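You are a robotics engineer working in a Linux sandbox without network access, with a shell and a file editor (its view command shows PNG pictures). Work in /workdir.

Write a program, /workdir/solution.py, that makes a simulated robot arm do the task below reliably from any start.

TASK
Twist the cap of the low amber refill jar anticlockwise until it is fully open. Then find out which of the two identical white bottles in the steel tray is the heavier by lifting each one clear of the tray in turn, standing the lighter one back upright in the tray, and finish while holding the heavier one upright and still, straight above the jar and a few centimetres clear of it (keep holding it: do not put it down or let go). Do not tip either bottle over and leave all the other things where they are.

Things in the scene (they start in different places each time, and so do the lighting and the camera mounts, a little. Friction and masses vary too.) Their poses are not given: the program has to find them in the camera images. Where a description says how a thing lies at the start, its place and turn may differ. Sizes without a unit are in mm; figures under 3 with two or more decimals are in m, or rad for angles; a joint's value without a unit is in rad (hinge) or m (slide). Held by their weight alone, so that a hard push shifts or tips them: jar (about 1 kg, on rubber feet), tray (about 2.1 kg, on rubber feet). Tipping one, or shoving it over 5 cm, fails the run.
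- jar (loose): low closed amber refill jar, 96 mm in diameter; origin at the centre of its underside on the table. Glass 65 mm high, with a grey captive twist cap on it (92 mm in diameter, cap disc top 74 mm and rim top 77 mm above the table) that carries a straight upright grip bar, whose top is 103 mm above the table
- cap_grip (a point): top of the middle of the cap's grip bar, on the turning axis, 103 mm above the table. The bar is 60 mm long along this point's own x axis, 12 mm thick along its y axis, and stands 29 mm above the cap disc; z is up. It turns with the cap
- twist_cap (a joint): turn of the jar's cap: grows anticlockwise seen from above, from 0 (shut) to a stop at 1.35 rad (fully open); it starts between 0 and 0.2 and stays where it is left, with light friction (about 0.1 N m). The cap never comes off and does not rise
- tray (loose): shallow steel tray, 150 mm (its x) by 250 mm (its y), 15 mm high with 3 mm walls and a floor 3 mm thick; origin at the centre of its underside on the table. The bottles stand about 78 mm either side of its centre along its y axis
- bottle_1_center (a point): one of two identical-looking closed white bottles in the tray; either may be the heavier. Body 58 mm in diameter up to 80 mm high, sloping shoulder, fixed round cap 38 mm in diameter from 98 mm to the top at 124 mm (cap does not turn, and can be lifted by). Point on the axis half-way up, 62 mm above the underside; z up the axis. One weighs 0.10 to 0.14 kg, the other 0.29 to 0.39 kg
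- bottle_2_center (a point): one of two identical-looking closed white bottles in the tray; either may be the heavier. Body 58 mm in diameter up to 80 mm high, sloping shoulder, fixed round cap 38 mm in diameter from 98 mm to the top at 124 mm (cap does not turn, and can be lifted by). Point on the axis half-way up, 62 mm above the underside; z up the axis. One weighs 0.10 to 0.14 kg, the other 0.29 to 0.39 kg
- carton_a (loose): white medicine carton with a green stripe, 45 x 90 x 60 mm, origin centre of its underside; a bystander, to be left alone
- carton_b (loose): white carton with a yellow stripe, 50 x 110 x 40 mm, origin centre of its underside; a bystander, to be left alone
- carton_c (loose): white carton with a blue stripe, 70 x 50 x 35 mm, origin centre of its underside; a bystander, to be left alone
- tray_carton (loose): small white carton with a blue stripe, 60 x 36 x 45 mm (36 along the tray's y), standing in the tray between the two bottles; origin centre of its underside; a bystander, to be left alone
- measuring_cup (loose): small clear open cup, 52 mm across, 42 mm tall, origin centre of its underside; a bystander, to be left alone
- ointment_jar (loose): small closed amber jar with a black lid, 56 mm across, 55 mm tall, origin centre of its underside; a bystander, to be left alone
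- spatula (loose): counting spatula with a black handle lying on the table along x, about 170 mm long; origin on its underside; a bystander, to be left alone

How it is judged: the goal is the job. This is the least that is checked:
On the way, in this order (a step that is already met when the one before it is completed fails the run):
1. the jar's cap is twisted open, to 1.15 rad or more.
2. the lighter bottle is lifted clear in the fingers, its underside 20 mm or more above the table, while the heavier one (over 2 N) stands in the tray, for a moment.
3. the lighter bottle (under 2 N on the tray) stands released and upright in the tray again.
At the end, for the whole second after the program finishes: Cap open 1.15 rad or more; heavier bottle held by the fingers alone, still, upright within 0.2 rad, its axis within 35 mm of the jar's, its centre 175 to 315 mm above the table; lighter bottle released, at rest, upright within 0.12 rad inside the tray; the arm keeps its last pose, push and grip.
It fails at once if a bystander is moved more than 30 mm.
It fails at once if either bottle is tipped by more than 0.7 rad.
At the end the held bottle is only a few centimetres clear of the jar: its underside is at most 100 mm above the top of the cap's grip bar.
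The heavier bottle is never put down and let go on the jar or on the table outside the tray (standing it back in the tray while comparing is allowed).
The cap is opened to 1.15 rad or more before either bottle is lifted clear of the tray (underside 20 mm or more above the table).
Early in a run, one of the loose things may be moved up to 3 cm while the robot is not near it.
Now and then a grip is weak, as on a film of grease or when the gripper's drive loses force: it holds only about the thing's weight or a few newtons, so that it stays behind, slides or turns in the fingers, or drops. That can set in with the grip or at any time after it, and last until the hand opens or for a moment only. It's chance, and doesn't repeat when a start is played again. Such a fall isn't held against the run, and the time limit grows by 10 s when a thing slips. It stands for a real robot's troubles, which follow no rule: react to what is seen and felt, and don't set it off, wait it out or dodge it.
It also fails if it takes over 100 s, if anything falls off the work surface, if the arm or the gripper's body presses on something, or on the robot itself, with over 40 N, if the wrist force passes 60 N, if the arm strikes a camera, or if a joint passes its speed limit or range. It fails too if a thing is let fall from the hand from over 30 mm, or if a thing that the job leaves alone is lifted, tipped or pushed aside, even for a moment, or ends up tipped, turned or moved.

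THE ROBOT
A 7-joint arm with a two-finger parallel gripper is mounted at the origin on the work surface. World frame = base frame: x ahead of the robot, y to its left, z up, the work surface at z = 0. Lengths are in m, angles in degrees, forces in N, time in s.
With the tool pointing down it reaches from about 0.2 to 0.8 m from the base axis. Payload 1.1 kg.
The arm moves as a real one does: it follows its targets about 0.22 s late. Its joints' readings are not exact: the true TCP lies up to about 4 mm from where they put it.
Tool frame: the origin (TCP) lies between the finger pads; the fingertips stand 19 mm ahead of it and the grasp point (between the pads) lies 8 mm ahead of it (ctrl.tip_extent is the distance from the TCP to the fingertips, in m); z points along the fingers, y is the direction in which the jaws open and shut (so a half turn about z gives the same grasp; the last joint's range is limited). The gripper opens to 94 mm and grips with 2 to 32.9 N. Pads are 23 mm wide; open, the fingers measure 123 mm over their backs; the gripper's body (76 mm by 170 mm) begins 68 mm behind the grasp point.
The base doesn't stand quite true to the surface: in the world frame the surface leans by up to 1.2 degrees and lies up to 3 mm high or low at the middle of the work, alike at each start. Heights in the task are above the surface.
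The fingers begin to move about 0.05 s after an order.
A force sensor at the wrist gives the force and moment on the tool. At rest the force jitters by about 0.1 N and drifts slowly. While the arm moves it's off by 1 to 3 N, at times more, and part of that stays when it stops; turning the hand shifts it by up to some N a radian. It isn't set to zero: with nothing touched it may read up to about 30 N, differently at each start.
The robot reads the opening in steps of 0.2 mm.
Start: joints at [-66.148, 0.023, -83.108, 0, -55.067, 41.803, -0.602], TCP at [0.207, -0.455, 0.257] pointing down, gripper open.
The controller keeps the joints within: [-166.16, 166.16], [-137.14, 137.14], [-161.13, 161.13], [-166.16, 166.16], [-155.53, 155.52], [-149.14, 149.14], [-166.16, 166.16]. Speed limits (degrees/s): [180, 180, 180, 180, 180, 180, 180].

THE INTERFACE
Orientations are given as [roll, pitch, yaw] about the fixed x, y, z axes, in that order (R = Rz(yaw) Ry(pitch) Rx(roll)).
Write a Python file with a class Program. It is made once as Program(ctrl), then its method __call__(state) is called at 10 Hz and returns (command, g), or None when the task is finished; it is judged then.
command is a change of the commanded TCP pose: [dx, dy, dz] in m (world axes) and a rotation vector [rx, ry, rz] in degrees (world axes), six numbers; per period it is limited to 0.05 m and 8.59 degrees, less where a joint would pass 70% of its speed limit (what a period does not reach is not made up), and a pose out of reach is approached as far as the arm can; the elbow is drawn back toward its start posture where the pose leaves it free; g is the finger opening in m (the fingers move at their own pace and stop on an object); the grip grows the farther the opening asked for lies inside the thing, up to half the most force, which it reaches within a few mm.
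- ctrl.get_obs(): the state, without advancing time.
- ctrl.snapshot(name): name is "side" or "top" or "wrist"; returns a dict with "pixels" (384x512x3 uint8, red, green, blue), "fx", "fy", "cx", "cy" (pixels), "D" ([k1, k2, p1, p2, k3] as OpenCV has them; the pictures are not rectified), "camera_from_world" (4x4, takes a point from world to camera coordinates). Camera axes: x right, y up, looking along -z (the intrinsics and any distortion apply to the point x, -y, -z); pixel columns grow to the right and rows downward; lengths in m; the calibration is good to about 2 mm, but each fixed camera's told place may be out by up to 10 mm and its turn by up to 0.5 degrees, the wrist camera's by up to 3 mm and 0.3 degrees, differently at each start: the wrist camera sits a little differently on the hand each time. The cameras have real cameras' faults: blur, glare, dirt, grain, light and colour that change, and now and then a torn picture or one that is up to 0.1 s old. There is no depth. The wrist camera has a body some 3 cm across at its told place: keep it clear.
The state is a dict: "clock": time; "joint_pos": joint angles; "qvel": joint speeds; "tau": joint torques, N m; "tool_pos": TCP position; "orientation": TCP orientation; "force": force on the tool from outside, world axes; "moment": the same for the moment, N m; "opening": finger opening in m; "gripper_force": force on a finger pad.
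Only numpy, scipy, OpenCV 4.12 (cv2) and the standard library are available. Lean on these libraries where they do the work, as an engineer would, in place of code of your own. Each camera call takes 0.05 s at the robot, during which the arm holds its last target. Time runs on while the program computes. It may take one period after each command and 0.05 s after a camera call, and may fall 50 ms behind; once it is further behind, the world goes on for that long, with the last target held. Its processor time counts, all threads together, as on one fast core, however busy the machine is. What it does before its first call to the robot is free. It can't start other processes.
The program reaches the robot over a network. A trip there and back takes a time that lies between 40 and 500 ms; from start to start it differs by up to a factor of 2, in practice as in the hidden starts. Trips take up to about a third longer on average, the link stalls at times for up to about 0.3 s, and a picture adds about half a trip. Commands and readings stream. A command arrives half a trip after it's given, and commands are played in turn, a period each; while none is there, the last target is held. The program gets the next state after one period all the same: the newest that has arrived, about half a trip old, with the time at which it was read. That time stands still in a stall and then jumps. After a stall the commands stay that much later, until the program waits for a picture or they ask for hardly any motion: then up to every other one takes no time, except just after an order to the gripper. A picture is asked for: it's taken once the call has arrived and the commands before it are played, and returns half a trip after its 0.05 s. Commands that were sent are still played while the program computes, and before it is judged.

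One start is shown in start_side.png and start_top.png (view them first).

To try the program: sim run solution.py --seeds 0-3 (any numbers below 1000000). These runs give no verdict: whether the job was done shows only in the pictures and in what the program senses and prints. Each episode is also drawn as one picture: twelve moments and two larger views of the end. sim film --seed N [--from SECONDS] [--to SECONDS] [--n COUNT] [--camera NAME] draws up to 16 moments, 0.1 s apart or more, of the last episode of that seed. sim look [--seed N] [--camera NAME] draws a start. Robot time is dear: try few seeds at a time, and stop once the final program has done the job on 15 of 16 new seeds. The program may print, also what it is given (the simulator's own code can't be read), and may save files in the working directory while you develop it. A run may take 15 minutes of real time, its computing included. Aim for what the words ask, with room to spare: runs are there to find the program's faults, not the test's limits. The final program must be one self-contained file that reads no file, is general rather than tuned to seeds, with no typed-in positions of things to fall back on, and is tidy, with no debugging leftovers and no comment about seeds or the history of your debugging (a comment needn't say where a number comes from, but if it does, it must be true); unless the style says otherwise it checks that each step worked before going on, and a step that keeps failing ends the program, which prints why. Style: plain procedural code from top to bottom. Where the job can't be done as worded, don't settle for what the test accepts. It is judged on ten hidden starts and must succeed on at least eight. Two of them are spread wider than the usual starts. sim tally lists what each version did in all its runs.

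View /workdir/start_side.png

View /workdir/start_top.png

```bash
cd /workdir; ls -la; sim --help; sim run --help; sim look --help; sim film --help; nproc; python3 -c "import cv2,scipy,numpy;print(cv2.__version__,scipy.__version__,numpy.__version__)"
```

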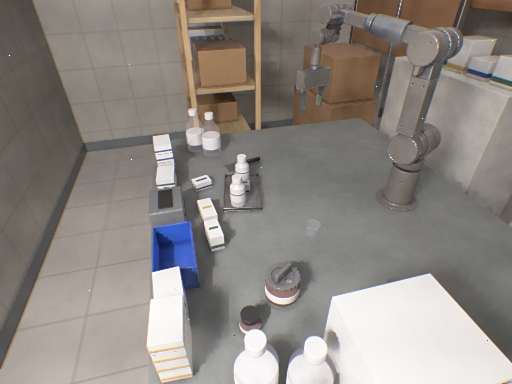

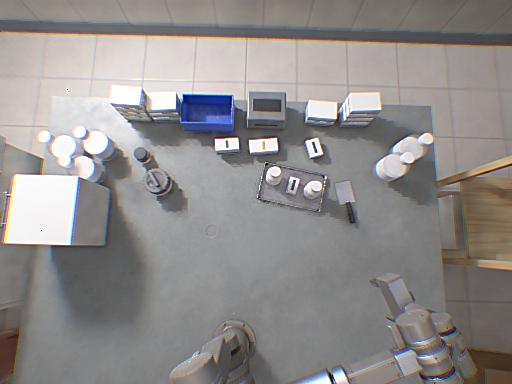

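```text
total 476
drwxr-xr-x  3 agent agent   4096 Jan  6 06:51 .
drwxr-xr-x 23 root  root    4096 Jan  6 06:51 ..
drwxr-xr-x  2 agent agent   4096 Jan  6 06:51 pics
-rw-r--r--  1 agent agent 227669 Jan  1  1970 start_side.png
-rw-r--r--  1 agent agent 241967 Jan  1  1970 start_top.png
usage: sim [-h] {run,look,film,tally} ...

positional arguments:
  {run,look,film,tally}

options:
  -h, --help            show this help message and exit
usage: sim run [-h] [--seeds SEEDS] [--film] program

positional arguments:
  program

options:
  -h, --help     show this help message and exit
  --seeds SEEDS
  --film
usage: sim look [-h] [--seed SEED] [--camera CAMERA]

options:
  -h, --help       show this help message and exit
  --seed SEED
  --camera CAMERA
usage: sim film [-h] [--seed SEED] [--from START] [--to STOP] [--n N]
                [--camera CAMERA]

options:
  -h, --help       show this help message and exit
  --seed SEED
  --from START
  --to STOP
  --n N
  --camera CAMERA
4
4.12.0 1.16.1 2.3.5
```

```bash
cd /workdir; for s in 0 1 2 3; do sim look --seed $s; done; sim look --seed 0 --camera wrist; ls -la pics; sim tally
```

```text
picture: /workdir/pics/look_1.png
picture: /workdir/pics/look_2.png
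picture: /workdir/pics/look_3.png
picture: /workdir/pics/look_4.png
picture: /workdir/pics/look_5.png
total 1116
drwxr-xr-x 2 agent agent   4096 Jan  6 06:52 .
drwxr-xr-x 3 agent agent   4096 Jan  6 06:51 ..
-rw-r--r-- 1 agent agent 202150 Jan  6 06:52 look_1.png
-rw-r--r-- 1 agent agent 221381 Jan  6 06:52 look_2.png
-rw-r--r-- 1 agent agent 197237 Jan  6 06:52 look_3.png
-rw-r--r-- 1 agent agent 238428 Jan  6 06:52 look_4.png
-rw-r--r-- 1 agent agent 261135 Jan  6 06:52 look_5.png
no runs yet
```

```bash
cd /workdir; for s in 0 1 2 3 4 5 6 7; do sim look --seed $s --camera top; done; python3 -c "
import cv2,numpy as np
a=[cv2.imread(f'pics/look_{i}.png') for i in range(1,14)]
print([x.shape for x in a])
cv2.imwrite('m1.png',np.vstack([np.hstack(a[0:3]),np.hstack(a[3:5]+[a[5]])]))
cv2.imwrite('m2.png',np.vstack([np.hstack(a[5:9]),np.hstack(a[9:13])]))
"
```

View /workdir/m1.png

View /workdir/m2.png

```text
picture: /workdir/pics/look_6.png
picture: /workdir/pics/look_7.png
picture: /workdir/pics/look_8.png
picture: /workdir/pics/look_9.png
picture: /workdir/pics/look_10.png
picture: /workdir/pics/look_11.png
picture: /workdir/pics/look_12.png
picture: /workdir/pics/look_13.png
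[(384, 512, 3), (384, 512, 3), (384, 512, 3), (384, 512, 3), (384, 512, 3), (384, 512, 3), (384, 512, 3), (384, 512, 3), (384, 512, 3), (384, 512, 3), (384, 512, 3), (384, 512, 3), (384, 512, 3)]
```

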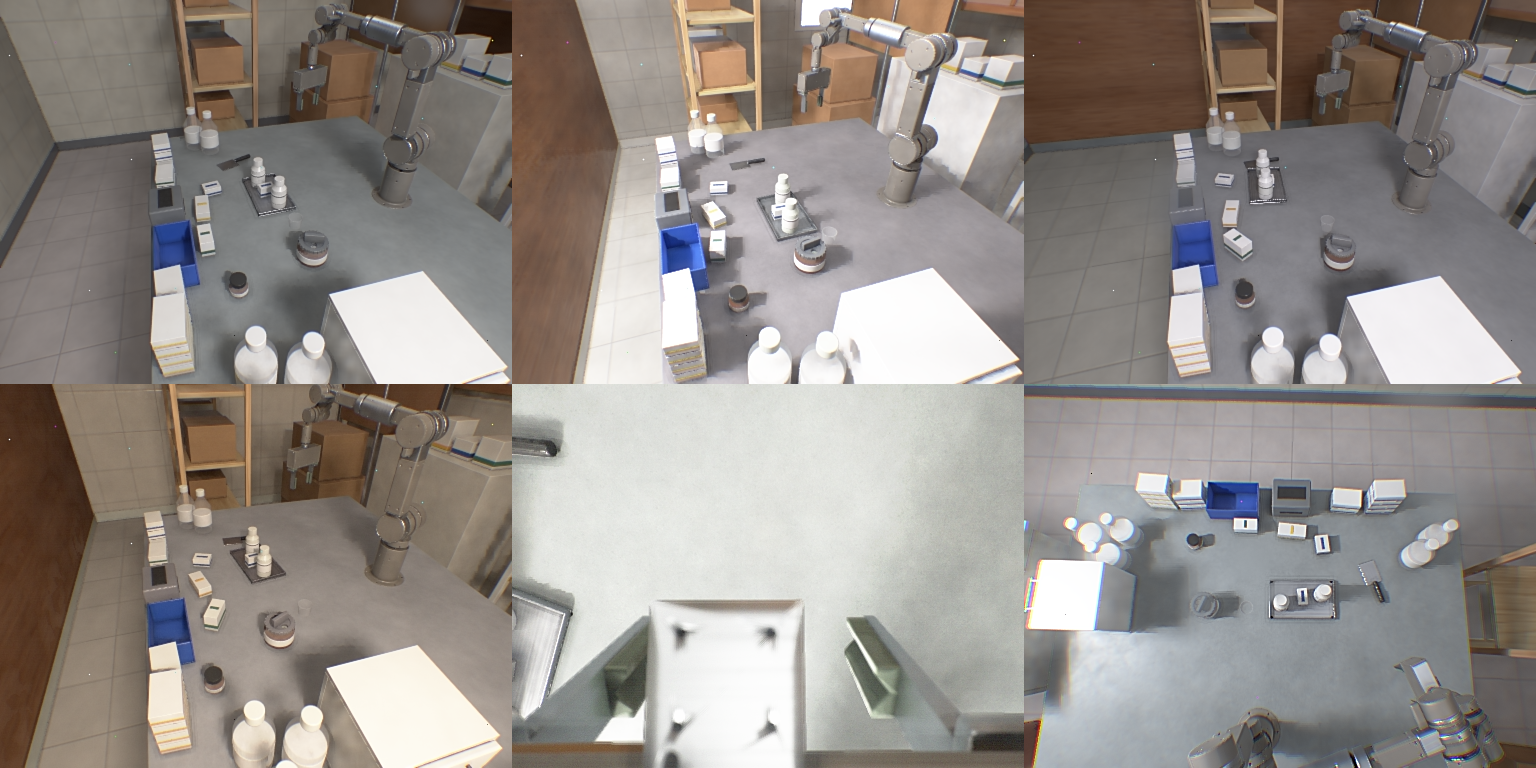

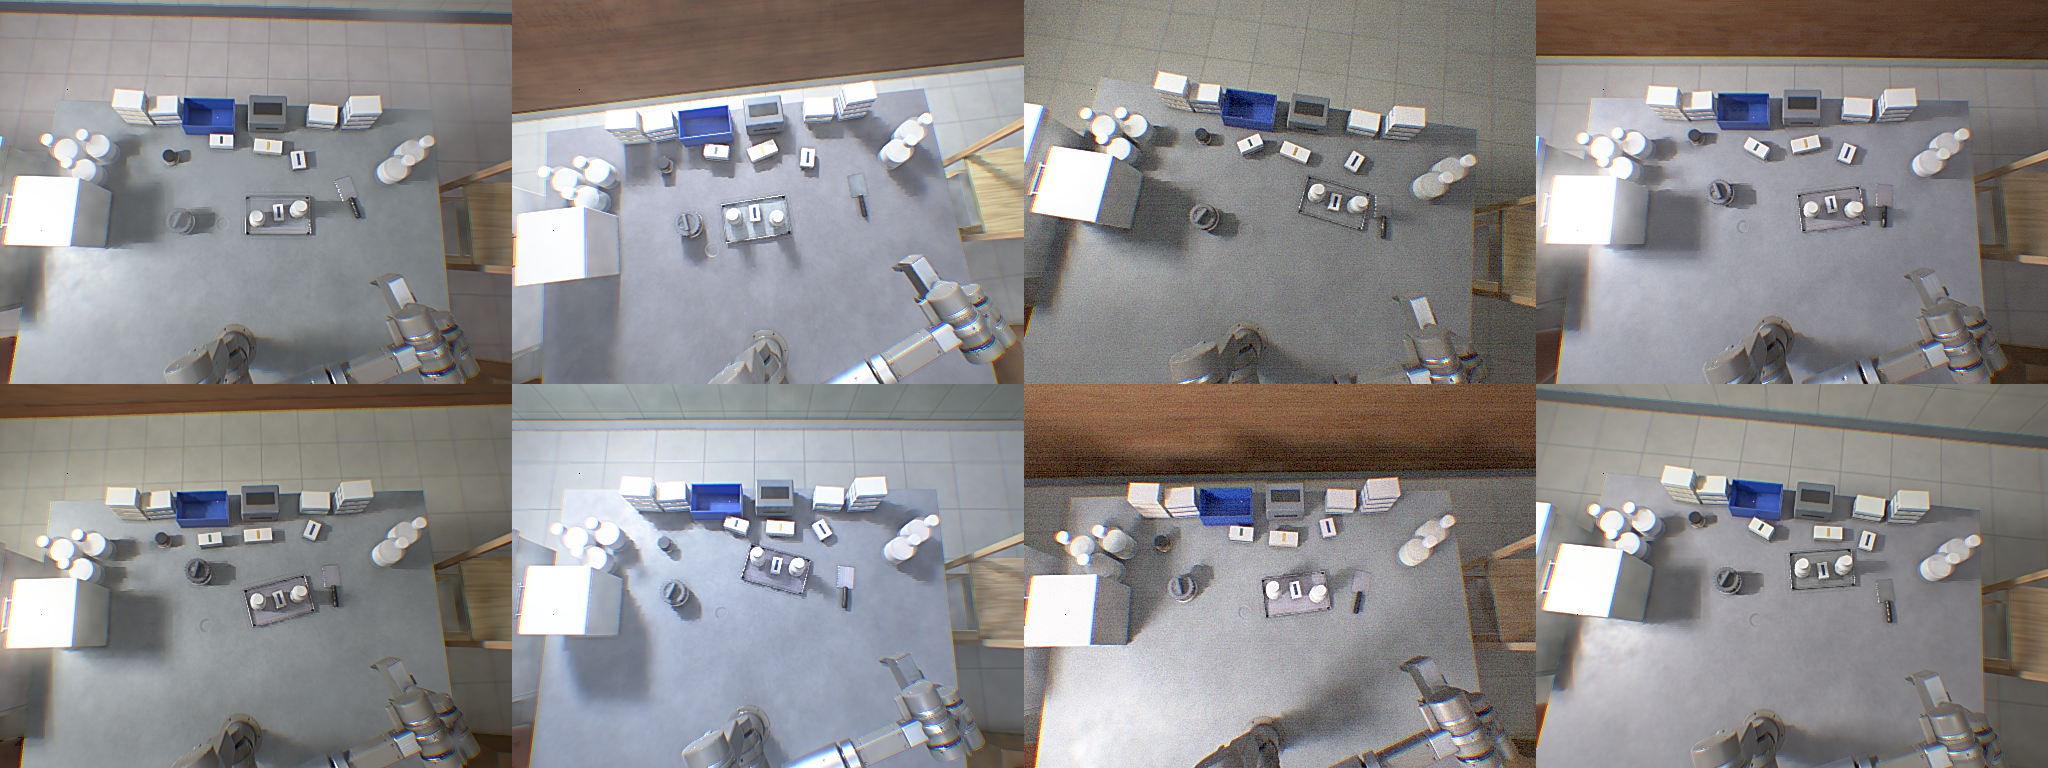

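```bash
cd /workdir; mkdir -p data; cat > probe0.py <<'E'
import numpy as np, pickle, time, os
class Program:
    def __init__(s, ctrl):
        s.c=ctrl; print([a for a in dir(ctrl) if not a.startswith('_')], ctrl.tip_extent)
    def __call__(s, st):
        print(st)
        out={'st':st}
        for n in ('top','side','wrist'):
            d=s.c.snapshot(n); out[n]=d
            print(n,{k:v for k,v in d.items() if k!='pixels'}, s.c.get_obs()['clock'])
        pickle.dump(out,open('data/p0.pkl','wb'))
        return None
E
sim run probe0.py --seeds 0; ls data pics
```

```text
seed 0: ran (1.76 s)
  peaks (forces smoothed over 0.04 s; joint_speed as a share of its limit): {'wrist_N': 0.03, 'joint_speed': 0.0}
  printed:
    ['PlanningError', 'get_obs', 'snapshot', 'tip_extent'] 0.019
    {'clock': 0.0, 'joint_pos': array([-6.61481897e+01,  5.58071187e-02, -8.31656267e+01,  5.19060755e-03,
           -5.50797732e+01,  4.18031409e+01, -6.01293052e-01]), 'qvel': array([-0.12961687, -0.05986932, -0.10774579,  0.00108295,  0.07067048,
            0.21816095,  0.02787897]), 'tau': array([-6.46611170e-03, -1.55692470e+01,  2.05796197e+01, -4.34050658e-01,
            1.38407372e+00, -1.89347016e-02,  2.29596853e-02]), 'tool_pos': array([ 0.20684919, -0.45475121,  0.25668125]), 'orientation': array([ 1.79993751e+02, -1.04288136e-01,  1.14453726e+02]), 'force': array([ 2.41783042,  4.65631208, -7.79991203]), 'moment': array([ 0.16820042, -0.15832609, -0.04358597]), 'gripper_force': 0.0, 'opening': 0.094068}
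    top {'fx': 314.064, 'fy': 313.624, 'cx': 254.132, 'cy': 191.652, 'D': array([-0.05533,  0.06123, -0.00026,  0.00124, -0.02078]), 'camera_from_world': array([[ 0.02010218, -0.99977479, -0.00680245, -0.07066979],
           [ 0.98156913,  0.0184419 ,  0.19021552, -0.56838251],
           [-0.19004723, -0.01050082,  0.98171879, -1.1394988 ],
           [ 0.        ,  0.        ,  0.        ,  1.        ]])} 0.1167
    side {'fx': 314.064, 'fy': 313.624, 'cx': 254.132, 'cy': 191.652, 'D': array([-0.05533,  0.06123, -0.00026,  0.00124, -0.02078]), 'camera_from_world': array([[-0.967215  ,  0.25376383,  0.00995263,  0.560493  ],
           [-0.14416092, -0.58088591,  0.80111746, -0.02325076],
           [ 0.20907598,  0.77341805,  0.59842439, -1.27798176],
           [ 0.        ,  0.        ,  0.        ,  1.        ]])} 0.2667
    wrist {'fx': 309.88000000000005, 'fy': 309.456, 'cx': 263.3, 'cy': 194.42000000000002, 'D': array([-0.05678,  0.06827, -0.00022,  0.00083, -0.02181]), 'camera_from_world': array([[-0.91052226, -0.41345832, -0.0011998 , -0.0091109 ],
           [ 0.39881742, -0.87750709, -0.26631929, -0.44876552],
           [ 0.1090591 , -0.24296814,  0.96388412, -0.5283096 ],
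           [ 0.        ,  0.        ,  0.        ,  1.        ]])} 0.425
1 run
data:
p0.pkl

pics:
look_1.png
look_10.png
look_11.png
look_12.png
look_13.png
look_2.png
look_3.png
look_4.png
look_5.png
look_6.png
look_7.png
look_8.png
look_9.png
```

```bash
cd /workdir; python3 -c "
import pickle,numpy as np
from scipy.spatial.transform import Rotation as R
np.set_printoptions(precision=4,suppress=True)
o=pickle.load(open('data/p0.pkl','rb'));st=o['st']
T=np.eye(4);T[:3,:3]=R.from_euler('xyz',st['orientation'],degrees=True).as_matrix();T[:3,3]=st['tool_pos']
print(T)
for n in ('top','side','wrist'): print(n,np.linalg.inv(o[n]['camera_from_world']))
print(np.linalg.inv(T)@np.linalg.inv(o['wrist']['camera_from_world']))
"
```

```text
[[-0.414   0.9103 -0.0007  0.2068]
 [ 0.9103  0.414   0.0017 -0.4548]
 [ 0.0018  0.0001 -1.      0.2567]
 [ 0.      0.      0.      1.    ]]
top [[ 0.0201  0.9816 -0.19    0.3428]
 [-0.9998  0.0184 -0.0105 -0.0721]
 [-0.0068  0.1902  0.9817  1.2263]
 [ 0.      0.      0.      1.    ]]
side [[-0.9672 -0.1442  0.2091  0.806 ]
 [ 0.2538 -0.5809  0.7734  0.8327]
 [ 0.01    0.8011  0.5984  0.7778]
 [ 0.      0.      0.      1.    ]]
wrist [[-0.9105  0.3988  0.1091  0.2283]
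 [-0.4135 -0.8775 -0.243  -0.5259]
 [-0.0012 -0.2663  0.9639  0.3897]
 [ 0.      0.      0.      1.    ]]
[[ 0.0005 -0.9644 -0.2646 -0.0734]
 [-1.     -0.0002 -0.0012 -0.0099]
 [ 0.0011  0.2646 -0.9644 -0.1332]
 [ 0.      0.      0.      1.    ]]
```

```bash
cd /workdir; cat > probe1.py <<'E'
import numpy as np, pickle, time, os
from scipy.spatial.transform import Rotation as R
def down(yaw): return R.from_euler('xyz',[180,0,yaw],degrees=True)
class Program:
    def __init__(s, ctrl):
        s.c=ctrl; s.gen=None; s.log=[]; s.pics=[]
    def snap(s,n):
        d=s.c.snapshot(n); s.pics.append((n,d,s.c.get_obs()))
    def move(s,p,yaw,T):
        p=np.array(p); n=int(T*10); dp=p-s.p; dr=(down(yaw)*s.r.inv()).as_rotvec(degrees=True)
        u=np.linspace(0,1,n+1); u=np.diff(u*u*(3-2*u))
        for k in u: yield np.r_[dp*k,dr*k],0.094
        s.p=p; s.r=down(yaw)
    def wait(s,T):
        for _ in range(int(T*10)): yield np.zeros(6),0.094
    def run(s):
        s.p=s.st['tool_pos'].copy(); s.r=R.from_euler('xyz',s.st['orientation'],degrees=True)
        s.snap('top'); s.snap('side')
        yield from s.move([0.40,-0.18,0.27],180,2.0); yield from s.wait(0.8); s.snap('wrist')
        yield from s.move([0.40,0.2,0.24],180,2.0); yield from s.wait(0.8); s.snap('wrist')
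        s.snap('top'); s.snap('side')
        yield from s.move([0.40,0.2,0.27],180,1.0); yield from s.wait(1.5)
        pickle.dump((s.log,s.pics),open('data/s_%d.pkl'%(time.time()*1000),'wb'))
    def __call__(s, st):
        s.st=st
        if s.gen is None: s.gen=s.run()
        r=next(s.gen,None); s.log.append((st,r,s.p)); return r
E
sim run probe1.py --seeds 0-3; ls data pics
```

```text
seed 0: ran (10.35 s)
  peaks (forces smoothed over 0.04 s; joint_speed as a share of its limit): {'wrist_N': 0.52, 'joint_speed': 0.22}
seed 1: ran (10.39 s)
  peaks (forces smoothed over 0.04 s; joint_speed as a share of its limit): {'wrist_N': 0.54, 'joint_speed': 0.22}
seed 2: ran (10.93 s)
  peaks (forces smoothed over 0.04 s; joint_speed as a share of its limit): {'wrist_N': 0.53, 'joint_speed': 0.22}
seed 3: ran (10.45 s)
  peaks (forces smoothed over 0.04 s; joint_speed as a share of its limit): {'wrist_N': 0.53, 'joint_speed': 0.22}
seed 0 drawn, picture: /workdir/pics/film_5_0.png
seed 1 drawn, picture: /workdir/pics/film_5_1.png
seed 2 drawn, picture: /workdir/pics/film_5_2.png
seed 3 drawn, picture: /workdir/pics/film_5_3.png
4 run
data:
p0.pkl
s_1799218474002.pkl
s_1799218475610.pkl
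s_1799218475645.pkl
s_1799218475800.pkl

pics:
film_5_0.png
film_5_1.png
film_5_2.png
film_5_3.png
look_1.png
look_10.png
look_11.png
look_12.png
look_13.png
look_2.png
look_3.png
look_4.png
look_5.png
look_6.png
look_7.png
look_8.png
look_9.png
```

```bash
cd /workdir; cat > v1.py <<'E'
import pickle,numpy as np,glob,cv2
from scipy.spatial.transform import Rotation as R
np.set_printoptions(precision=4,suppress=True,linewidth=200)
rows=[]
for k,f in enumerate(sorted(glob.glob('data/s_*.pkl'))):
    log,pics=pickle.load(open(f,'rb'))
    rows.append(np.hstack([d['pixels'][...,::-1] for n,d,st in pics if n=='wrist']+[pics[-2][1]['pixels'][...,::-1]]))
    for n,d,st in pics:
        if n=='wrist':
            T=np.eye(4);T[:3,:3]=R.from_euler('xyz',st['orientation'],degrees=True).as_matrix();T[:3,3]=st['tool_pos']
            X=np.linalg.inv(T)@np.linalg.inv(d['camera_from_world'])
            print(k,X[:3,3],R.from_matrix(X[:3,:3]).as_euler('xyz',degrees=True),st['tool_pos'],st['orientation'],d['fx'],d['cx'])
    if k==0:
        for st,r,p in log: print('%.2f'%st['clock'],st['tool_pos'],st['force'].round(2),st['moment'].round(3),st['joint_pos'].round(1), st['tau'].round(2))
cv2.imwrite('m1.png',np.vstack(rows))
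E
python3 v1.py
```

View /workdir/m1.png

```text
0 [-0.0734 -0.0099 -0.1331] [164.6581  -0.0637 -89.9653] [ 0.4    -0.1806  0.2708] [-179.9655    0.0862  179.9896] 309.88000000000005 263.3
0 [-0.0734 -0.01   -0.1332] [164.6598  -0.0624 -89.9659] [0.4    0.1999 0.2408] [ 179.9553    0.0787 -179.9994] 309.88000000000005 263.3
0.00 [ 0.2068 -0.4548  0.2567] [ 2.42  4.66 -7.8 ] [ 0.168 -0.158 -0.044] [-66.1   0.1 -83.2   0.  -55.1  41.8  -0.6] [ -0.01 -15.57  20.58  -0.43   1.38  -0.02   0.02]
0.37 [ 0.2068 -0.4547  0.2567] [ 2.37  4.58 -7.94] [ 0.171 -0.159 -0.044] [-66.1   0.1 -83.2   0.  -55.1  41.8  -0.6] [  0.01 -15.55  22.27  -0.43   1.39  -0.01  -0.01]
0.47 [ 0.2068 -0.4547  0.2567] [ 2.34  4.7  -7.78] [ 0.162 -0.162 -0.048] [-66.1   0.1 -83.2   0.  -55.1  41.8  -0.6] [  2.5  -18.24  21.72  -0.41   1.27  -0.06  -0.1 ]
0.57 [ 0.2069 -0.4547  0.2567] [ 1.84  4.47 -8.18] [ 0.148 -0.109 -0.046] [-66.1   0.1 -83.2   0.  -55.1  41.8  -0.7] [ 11.44 -28.86  17.24  -0.43   0.68  -0.45  -0.21]
0.67 [ 0.2097 -0.4534  0.2588] [ 1.98  4.53 -7.32] [ 0.136 -0.139 -0.042] [-65.8  -0.2 -83.2   0.  -55.1  41.7  -1.2] [ 12.42 -30.03   7.83  -0.46  -0.04  -0.75  -0.23]
0.77 [ 0.2147 -0.4471  0.2605] [ 0.66  4.03 -6.72] [ 0.16  -0.127 -0.043] [-65.   -0.9 -83.6   0.  -55.4  41.5  -1.9] [ 12.55 -27.51   7.99  -0.41   0.02  -0.81  -0.25]
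0.87 [ 0.2212 -0.4368  0.2602] [ 1.43  3.97 -8.47] [ 0.168 -0.12  -0.037] [-63.8  -1.8 -84.5   0.  -55.8  41.3  -3. ] [ 13.28 -27.42   8.89  -0.44   0.1   -0.83  -0.21]
0.97 [ 0.2298 -0.424   0.2601] [ 0.35  3.81 -8.7 ] [ 0.178 -0.11  -0.041] [-62.2  -2.9 -85.5   0.  -56.3  41.   -4.3] [ 13.78 -26.63   9.03  -0.44   0.04  -0.83  -0.24]
1.06 [ 0.2391 -0.4107  0.2605] [ 0.97  5.38 -7.92] [ 0.178 -0.101 -0.034] [-60.4  -4.  -86.5   0.  -56.7  40.8  -5.6] [ 14.02 -25.61   9.17  -0.39   0.08  -0.81  -0.23]
1.17 [ 0.2516 -0.3933  0.2615] [ 1.25  4.36 -8.6 ] [ 0.185 -0.089 -0.036] [-58.   -5.4 -87.6   0.  -57.3  40.5  -7.4] [ 14.59 -24.49   9.11  -0.34   0.03  -0.83  -0.22]
1.27 [ 0.2642 -0.3756  0.2625] [-0.17  4.8  -8.01] [ 0.193 -0.068 -0.038] [-55.5  -6.7 -88.5   0.  -57.8  40.2  -9.1] [ 14.9  -23.44   9.3   -0.34   0.    -0.84  -0.25]
1.37 [ 0.2776 -0.3566  0.2634] [-0.23  6.35 -8.67] [ 0.198 -0.053 -0.038] [-52.8  -7.9 -89.4   0.  -58.3  40.  -10.9] [ 15.08 -22.38   9.43  -0.33   0.06  -0.83  -0.26]
1.47 [ 0.2916 -0.3369  0.2644] [-0.33  4.3  -8.33] [ 0.192 -0.036 -0.045] [-49.8  -8.9 -90.2   0.  -58.7  39.8 -12.7] [ 15.07 -21.39   9.61  -0.27   0.04  -0.81  -0.28]
1.57 [ 0.3058 -0.3168  0.2654] [-1.63  4.36 -7.77] [ 0.194 -0.02  -0.035] [-46.7  -9.8 -90.8   0.  -59.1  39.7 -14.4] [ 14.93 -20.57   9.74  -0.31   0.09  -0.82  -0.19]
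1.67 [ 0.32   -0.2966  0.2664] [-0.57  3.25 -7.6 ] [ 0.2    0.005 -0.044] [-43.5 -10.4 -91.2   0.  -59.4  39.6 -16. ] [ 14.59 -20.01   9.82  -0.28   0.08  -0.82  -0.22]
1.77 [ 0.3338 -0.2769  0.2673] [-2.17  5.63 -8.64] [ 0.196  0.021 -0.031] [-40.4 -10.9 -91.4   0.  -59.6  39.6 -17.6] [ 14.11 -19.72   9.89  -0.26   0.13  -0.79  -0.23]
1.87 [ 0.3471 -0.2581  0.2682] [-1.44  3.35 -7.69] [ 0.194  0.034 -0.033] [-37.3 -11.1 -91.5   0.  -59.7  39.6 -19. ] [ 13.44 -19.61  10.03  -0.25   0.09  -0.57  -0.25]
1.97 [ 0.3594 -0.2403  0.2684] [-1.43  2.51 -8.24] [ 0.181  0.045 -0.036] [-34.5 -11.1 -91.5   0.  -59.7  39.6 -20.4] [ 12.61 -17.9   13.23  -0.23   0.11  -0.08  -0.21]
2.07 [ 0.3699 -0.2239  0.2685] [-2.33  2.6  -8.22] [ 0.183  0.061 -0.037] [-31.9 -11.1 -91.5   0.  -59.7  39.6 -21.6] [ 11.69 -10.55  18.06  -0.24   0.39   0.59  -0.21]
2.17 [ 0.3781 -0.2091  0.2685] [-3.37  2.98 -8.46] [ 0.178  0.075 -0.032] [-29.6 -11.1 -91.5   0.  -59.7  39.7 -22.7] [10.65 -1.56 23.2  -0.22  0.89  0.75 -0.2 ]
2.27 [ 0.385  -0.1971  0.2695] [-3.18  3.36 -7.3 ] [ 0.169  0.088 -0.039] [-27.8 -11.  -91.3   0.  -59.7  39.8 -23.5] [ 9.46  1.28 22.6  -0.17  1.66  0.77 -0.18]
2.37 [ 0.3907 -0.1885  0.2703] [-3.6   2.85 -8.14] [ 0.165  0.088 -0.036] [-26.5 -10.7 -91.    0.  -59.7  39.9 -24.2] [ 8.19 -0.84 21.78 -0.09  2.75  0.78 -0.19]
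2.47 [ 0.3953 -0.1837  0.2706] [-3.19  2.8  -7.82] [ 0.162  0.08  -0.032] [-25.6 -10.4 -90.6   0.  -59.6  40.  -24.6] [ 7.64 -2.29 21.67 -0.    2.61  0.8  -0.22]
2.57 [ 0.3978 -0.1816  0.2706] [-3.29  2.28 -7.71] [ 0.158  0.092 -0.037] [-25.2 -10.1 -90.4   0.  -59.5  40.1 -24.8] [ 7.96 -2.36 21.76  0.08  2.67  0.77 -0.22]
2.67 [ 0.3989 -0.1809  0.2706] [-3.4   2.37 -7.96] [ 0.154  0.102 -0.041] [-25.1 -10.  -90.4   0.  -59.5  40.1 -24.9] [ 8.29 -2.09 21.87  0.18  2.64  0.73 -0.19]
2.77 [ 0.3995 -0.1807  0.2706] [-3.26  2.61 -8.14] [ 0.145  0.104 -0.039] [-25.  -10.  -90.3   0.  -59.4  40.2 -25. ] [ 8.49 -1.88 21.87  0.27  2.67  0.78 -0.24]
2.87 [ 0.3997 -0.1806  0.2707] [-3.56  2.22 -7.89] [ 0.147  0.111 -0.039] [-25.   -9.9 -90.3   0.  -59.4  40.2 -25. ] [ 8.55 -1.79 21.88  0.37  2.66  0.76 -0.21]
2.97 [ 0.3998 -0.1806  0.2707] [-3.46  2.38 -7.75] [ 0.15   0.103 -0.039] [-25.   -9.9 -90.3   0.  -59.4  40.2 -25. ] [ 8.57 -1.72 21.9   0.46  2.66  0.77 -0.23]
3.07 [ 0.3999 -0.1806  0.2708] [-3.46  2.35 -7.92] [ 0.148  0.105 -0.033] [-25.   -9.9 -90.3   0.  -59.4  40.2 -25. ] [ 8.59 -1.76 21.91  0.57  2.66  0.78 -0.21]
3.32 [ 0.4    -0.1806  0.2708] [-3.4   2.23 -7.98] [ 0.144  0.094 -0.042] [-25.   -9.9 -90.3   0.  -59.4  40.2 -25. ] [ 8.57 -1.71 21.92  0.81  2.67  0.8  -0.22]
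3.42 [ 0.4001 -0.1804  0.2708] [-3.61  2.21 -7.85] [ 0.14   0.11  -0.035] [-25.   -9.9 -90.3   0.  -59.4  40.2 -25. ] [ 9.39 -4.06 20.83  0.89  2.51  0.67 -0.06]
3.52 [ 0.4007 -0.1791  0.2708] [-3.42  2.34 -8.16] [ 0.131  0.114 -0.046] [-24.8  -9.9 -90.3   0.  -59.4  40.2 -24.9] [ 10.96 -12.99  16.32   1.     2.08   0.29   0.23]
3.62 [ 0.4023 -0.1753  0.2709] [-3.43  1.69 -8.33] [ 0.102  0.078 -0.044] [-24.2 -10.  -90.3   0.  -59.4  40.2 -24.2] [ 12.51 -26.73   7.74   1.1    0.77  -0.8    0.23]
3.72 [ 0.4033 -0.167   0.2705] [-3.45  1.59 -7.79] [ 0.111  0.084 -0.039] [-23.2 -10.5 -90.8   0.  -59.5  39.9 -23.1] [ 13.74 -24.63   8.04   1.17  -0.21  -0.74   0.2 ]
3.82 [ 0.4021 -0.1535  0.2691] [-2.49  2.11 -8.06] [ 0.125  0.105 -0.042] [-21.6 -11.4 -91.6   0.  -59.9  39.7 -21.5] [ 14.39 -22.09   9.14   1.19   0.08  -0.8    0.19]
3.92 [ 0.4019 -0.1368  0.268 ] [-3.    2.09 -8.71] [ 0.136  0.105 -0.039] [-19.5 -12.3 -92.6   0.  -60.2  39.4 -19.4] [ 15.21 -21.25   8.95   1.21   0.03  -0.83   0.24]
4.02 [ 0.4022 -0.1171  0.2666] [-3.74  2.92 -7.28] [ 0.132  0.1   -0.039] [-17.  -13.3 -93.5   0.  -60.6  39.  -16.9] [ 15.91 -20.54   8.95   1.14   0.03  -0.81   0.22]
4.12 [ 0.4024 -0.0947  0.2649] [-2.88  1.21 -7.65] [ 0.131  0.097 -0.039] [-14.  -14.2 -94.4   0.  -60.9  38.7 -13.9] [ 16.41 -19.49   9.22   1.1    0.06  -0.8    0.26]
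4.22 [ 0.4026 -0.07    0.263 ] [-3.18  1.03 -7.03] [ 0.13   0.104 -0.038] [-10.6 -15.  -95.2   0.  -61.2  38.4 -10.5] [ 16.74 -18.43   9.44   1.07   0.06  -0.84   0.19]
4.32 [ 0.4029 -0.0436  0.261 ] [-3.14  2.15 -7.72] [ 0.146  0.11  -0.037] [ -6.9 -15.6 -95.9   0.  -61.3  38.1  -6.8] [ 16.79 -17.55   9.65   1.     0.1   -0.79   0.24]
4.42 [ 0.403  -0.0161  0.2588] [-4.58  2.6  -7.65] [ 0.135  0.099 -0.037] [ -3.  -15.9 -96.4   0.  -61.4  37.8  -2.9] [ 16.57 -16.89   9.84   0.95   0.05  -0.85   0.22]
4.52 [0.4027 0.0119 0.2567] [-2.93  2.47 -8.7 ] [ 0.145  0.096 -0.042] [  0.9 -15.9 -96.7   0.  -61.4  37.6   1.1] [ 16.2  -11.23  10.26   0.88   0.89  -0.78   0.26]
4.62 [0.4013 0.0397 0.2562] [-3.02  1.89 -7.36] [ 0.151  0.101 -0.04 ] [  4.9 -15.9 -96.7   0.  -61.4  37.5   5. ] [15.54  4.89 11.56  0.85  2.59 -0.78  0.26]
4.72 [0.3996 0.0667 0.2537] [-3.72  1.68 -7.5 ] [ 0.153  0.104 -0.039] [  8.7 -15.5 -96.7   0.  -61.2  37.4   8.8] [14.73  4.11 18.17  0.76  2.58 -0.8   0.26]
4.82 [0.3977 0.0924 0.249 ] [-3.41  2.07 -8.5 ] [ 0.15   0.111 -0.04 ] [ 12.3 -14.7 -96.7   0.  -60.8  37.4  12.4] [13.83  1.78 23.86  0.74  2.71 -0.76  0.23]
4.92 [0.3973 0.1166 0.2464] [-2.96  2.36 -7.53] [ 0.159  0.1   -0.041] [ 15.6 -13.7 -96.2   0.  -60.3  37.4  15.6] [12.83  0.89 22.75  0.69  2.58 -0.44  0.19]
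5.01 [0.3975 0.137  0.2449] [-2.43  1.84 -7.76] [ 0.163  0.098 -0.037] [ 18.3 -12.7 -95.6   0.  -59.8  37.4  18.3] [11.81  0.02 22.38  0.67  2.52  0.09  0.25]
5.12 [0.3977 0.1581 0.2433] [-4.25  2.59 -8.33] [ 0.163  0.106 -0.034] [ 21.  -11.5 -94.9   0.  -59.3  37.4  20.9] [10.66 -1.27 22.24  0.61  2.55  0.84  0.21]
5.22 [0.3974 0.1739 0.242 ] [-2.54  1.72 -7.78] [ 0.166  0.105 -0.034] [ 22.9 -10.5 -94.2   0.  -58.8  37.5  22.8] [ 9.45 -2.04 22.27  0.59  2.55  0.82  0.22]
5.32 [0.3977 0.1859 0.2413] [-3.09  2.45 -8.68] [ 0.179  0.101 -0.038] [ 24.4  -9.7 -93.6   0.  -58.4  37.6  24.2] [ 8.07 -3.05 21.99  0.44  2.45  0.82  0.23]
5.42 [0.3986 0.1936 0.241 ] [-3.52  2.94 -8.46] [ 0.16   0.101 -0.044] [ 25.2  -9.1 -93.1   0.  -58.1  37.7  25.1] [ 7.54 -4.12 21.57  0.3   2.48  0.82  0.22]
5.52 [0.3991 0.1973 0.2408] [-3.68  2.1  -7.45] [ 0.161  0.099 -0.034] [ 25.6  -8.7 -92.9   0.  -58.   37.8  25.5] [ 7.87 -3.61 21.77  0.07  2.52  0.8   0.2 ]
5.62 [0.3994 0.1988 0.2408] [-3.51  2.52 -7.7 ] [ 0.153  0.101 -0.036] [ 25.8  -8.6 -92.8   0.  -57.9  37.8  25.7] [ 8.27 -2.97 21.87 -0.1   2.54  0.8   0.22]
5.72 [0.3997 0.1994 0.2408] [-3.3   2.19 -7.87] [ 0.142  0.093 -0.036] [ 25.8  -8.5 -92.7   0.  -57.9  37.8  25.8] [ 8.45 -2.67 21.94 -0.23  2.55  0.79  0.21]
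5.82 [0.3998 0.1996 0.2408] [-3.23  2.32 -7.79] [ 0.139  0.102 -0.042] [ 25.9  -8.5 -92.7   0.  -57.9  37.8  25.9] [ 8.5  -2.58 21.96 -0.42  2.54  0.77  0.2 ]
5.92 [0.3999 0.1998 0.2408] [-3.21  2.32 -7.82] [ 0.144  0.093 -0.037] [ 25.9  -8.5 -92.7   0.  -57.9  37.8  25.9] [ 8.54 -2.55 21.94 -0.57  2.55  0.77  0.19]
6.02 [0.3999 0.1998 0.2408] [-3.38  2.4  -7.82] [ 0.143  0.103 -0.04 ] [ 25.9  -8.4 -92.6   0.  -57.9  37.8  25.9] [ 8.49 -2.59 21.96 -0.74  2.55  0.76  0.2 ]
6.57 [0.4    0.2    0.2408] [-3.36  2.22 -7.96] [ 0.144  0.098 -0.04 ] [ 25.9  -8.4 -92.6   0.  -57.9  37.8  25.9] [ 8.52 -2.5  22.01 -1.65  2.54  0.74  0.17]
6.67 [0.4    0.2    0.2409] [-3.35  2.32 -7.8 ] [ 0.147  0.099 -0.033] [ 25.9  -8.4 -92.6   0.  -57.9  37.9  25.9] [ 8.51 -2.61 22.15 -1.81  2.53  0.8   0.19]
6.78 [0.4    0.2    0.2413] [-3.45  2.19 -7.98] [ 0.149  0.105 -0.032] [ 25.9  -8.4 -92.6   0.  -57.9  37.9  25.9] [ 8.51 -3.1  22.43 -1.97  2.3   0.79  0.23]
6.88 [0.4003 0.2001 0.2427] [-3.29  2.25 -7.65] [ 0.149  0.1   -0.036] [ 25.9  -8.4 -92.4   0.  -57.9  38.   25.9] [ 8.47 -3.93 22.52 -2.15  1.8   0.75  0.17]
6.97 [0.4008 0.2003 0.245 ] [-3.38  2.35 -7.77] [ 0.143  0.11  -0.038] [ 25.9  -8.4 -92.2   0.  -57.9  38.2  25.9] [ 8.52 -5.28 22.55 -2.31  0.89  0.81  0.21]
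7.08 [0.4014 0.2007 0.2482] [-3.17  2.52 -7.62] [ 0.163  0.085 -0.031] [ 25.9  -8.4 -91.8   0.  -57.9  38.5  25.9] [ 8.48 -7.01 22.44 -2.42 -0.21  0.8   0.2 ]
7.17 [0.4011 0.2001 0.2518] [-3.63  2.68 -7.75] [ 0.145  0.107 -0.042] [ 25.9  -8.4 -91.3  -0.  -58.1  38.9  25.9] [ 8.51 -9.02 22.41 -2.02  0.05  0.76  0.16]
7.28 [0.4008 0.1998 0.2558] [-3.39  2.25 -8.26] [ 0.146  0.093 -0.034] [ 25.9  -8.4 -90.8  -0.1 -58.3  39.2  25.9] [  8.5  -11.25  22.28  -2.01   0.04   0.78   0.22]
7.38 [0.4006 0.1997 0.2597] [-3.02  2.48 -7.93] [ 0.149  0.106 -0.039] [ 25.9  -8.4 -90.4  -0.1 -58.4  39.6  25.9] [  8.54 -13.47  22.07  -1.98   0.03   0.76   0.21]
7.47 [0.4005 0.1997 0.2633] [-3.43  2.63 -7.9 ] [ 0.147  0.101 -0.041] [ 25.9  -8.4 -89.9  -0.1 -58.6  39.9  25.9] [  8.56 -15.73  21.85  -1.95   0.07   0.8    0.18]
7.58 [0.4005 0.1997 0.2662] [-3.13  2.6  -8.15] [ 0.15   0.103 -0.038] [ 25.9  -8.4 -89.6  -0.1 -58.7  40.2  25.9] [  8.56 -17.96  21.67  -1.94   0.1    0.74   0.15]
7.67 [0.4004 0.1996 0.2681] [-3.55  2.46 -7.91] [ 0.157  0.1   -0.041] [ 25.9  -8.4 -89.3  -0.1 -58.8  40.4  25.9] [  8.51 -20.23  21.57  -1.84   0.07   0.76   0.21]
7.78 [0.4003 0.1996 0.2689] [-3.31  2.53 -7.92] [ 0.15   0.092 -0.034] [ 25.9  -8.4 -89.2  -0.1 -58.8  40.5  25.9] [  8.53 -22.48  21.75  -1.8    0.05   0.78   0.2 ]
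7.88 [0.4002 0.1995 0.2693] [-3.22  2.62 -7.97] [ 0.149  0.098 -0.037] [ 25.9  -8.4 -89.2  -0.1 -58.8  40.5  25.9] [  8.55 -24.75  21.85  -1.73   0.05   0.76   0.19]
7.97 [0.4002 0.1995 0.2699] [-3.52  2.33 -7.99] [ 0.152  0.092 -0.037] [ 25.9  -8.5 -89.2  -0.1 -58.8  40.5  25.9] [  8.54 -22.12  21.93  -1.72   0.07   0.78   0.14]
8.07 [0.4002 0.1995 0.2705] [-3.21  2.66 -7.92] [ 0.149  0.099 -0.035] [ 25.9  -8.6 -89.2  -0.1 -58.8  40.5  25.9] [  8.52 -21.91  21.83  -1.67   0.08   0.76   0.16]
8.18 [0.4002 0.1995 0.2707] [-3.28  2.55 -7.88] [ 0.149  0.1   -0.031] [ 25.9  -8.6 -89.2  -0.1 -58.8  40.5  25.9] [  8.55 -22.07  21.92  -1.6    0.09   0.8    0.19]
8.28 [0.4002 0.1995 0.2708] [-3.2   2.47 -7.99] [ 0.154  0.102 -0.042] [ 25.9  -8.6 -89.2  -0.1 -58.8  40.5  25.9] [  8.52 -22.18  21.89  -1.55   0.09   0.75   0.15]
8.38 [0.4002 0.1995 0.2708] [-3.24  2.42 -8.12] [ 0.151  0.101 -0.036] [ 25.9  -8.6 -89.2  -0.1 -58.8  40.5  25.9] [  8.56 -22.18  21.88  -1.49   0.1    0.76   0.16]
8.47 [0.4002 0.1995 0.2708] [-3.31  2.4  -7.79] [ 0.147  0.101 -0.031] [ 25.9  -8.6 -89.2  -0.1 -58.8  40.5  25.9] [  8.58 -22.22  21.95  -1.47   0.06   0.75   0.13]
8.57 [0.4002 0.1995 0.2708] [-3.31  2.35 -7.92] [ 0.147  0.1   -0.036] [ 25.9  -8.6 -89.2  -0.1 -58.8  40.5  25.9] [  8.52 -22.22  21.91  -1.41   0.1    0.75   0.15]
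8.68 [0.4002 0.1995 0.2708] [-3.35  2.38 -7.96] [ 0.15   0.093 -0.036] [ 25.9  -8.6 -89.2  -0.1 -58.8  40.5  25.9] [  8.54 -22.21  21.92  -1.33   0.11   0.75   0.17]
8.78 [0.4002 0.1995 0.2708] [-3.13  2.38 -7.95] [ 0.152  0.102 -0.037] [ 25.9  -8.6 -89.2  -0.1 -58.8  40.5  25.9] [  8.54 -22.19  21.92  -1.32   0.06   0.69   0.16]
8.88 [0.4002 0.1995 0.2708] [-3.31  2.3  -8.01] [ 0.146  0.1   -0.039] [ 25.9  -8.6 -89.2  -0.1 -58.8  40.5  25.9] [  8.57 -22.22  21.88  -1.27   0.12   0.71   0.13]
1 [-0.0734 -0.0099 -0.1331] [164.6579  -0.0633 -89.9652] [ 0.4    -0.1806  0.2708] [-179.9655    0.0872  179.9891] 309.88000000000005 263.3
1 [-0.0734 -0.01   -0.1332] [164.6597  -0.0626 -89.966 ] [0.4    0.1999 0.2408] [179.9551   0.0796 179.9999] 309.88000000000005 263.3
2 [-0.0734 -0.0099 -0.1332] [164.6586  -0.0634 -89.9656] [ 0.4    -0.1806  0.2708] [-179.9655    0.0862  179.9889] 309.88000000000005 263.3
2 [-0.0734 -0.01   -0.1332] [164.6601  -0.0625 -89.9658] [0.4    0.1999 0.2408] [ 179.9551    0.0789 -179.9998] 309.88000000000005 263.3
3 [-0.0734 -0.0099 -0.1331] [164.6574  -0.0636 -89.964 ] [ 0.4    -0.1806  0.2708] [-179.9651    0.088   179.9902] 309.88000000000005 263.3
3 [-0.0734 -0.01   -0.1332] [164.6599  -0.0625 -89.9654] [0.4    0.1999 0.2408] [ 179.9549    0.0796 -179.9996] 309.88000000000005 263.3
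```

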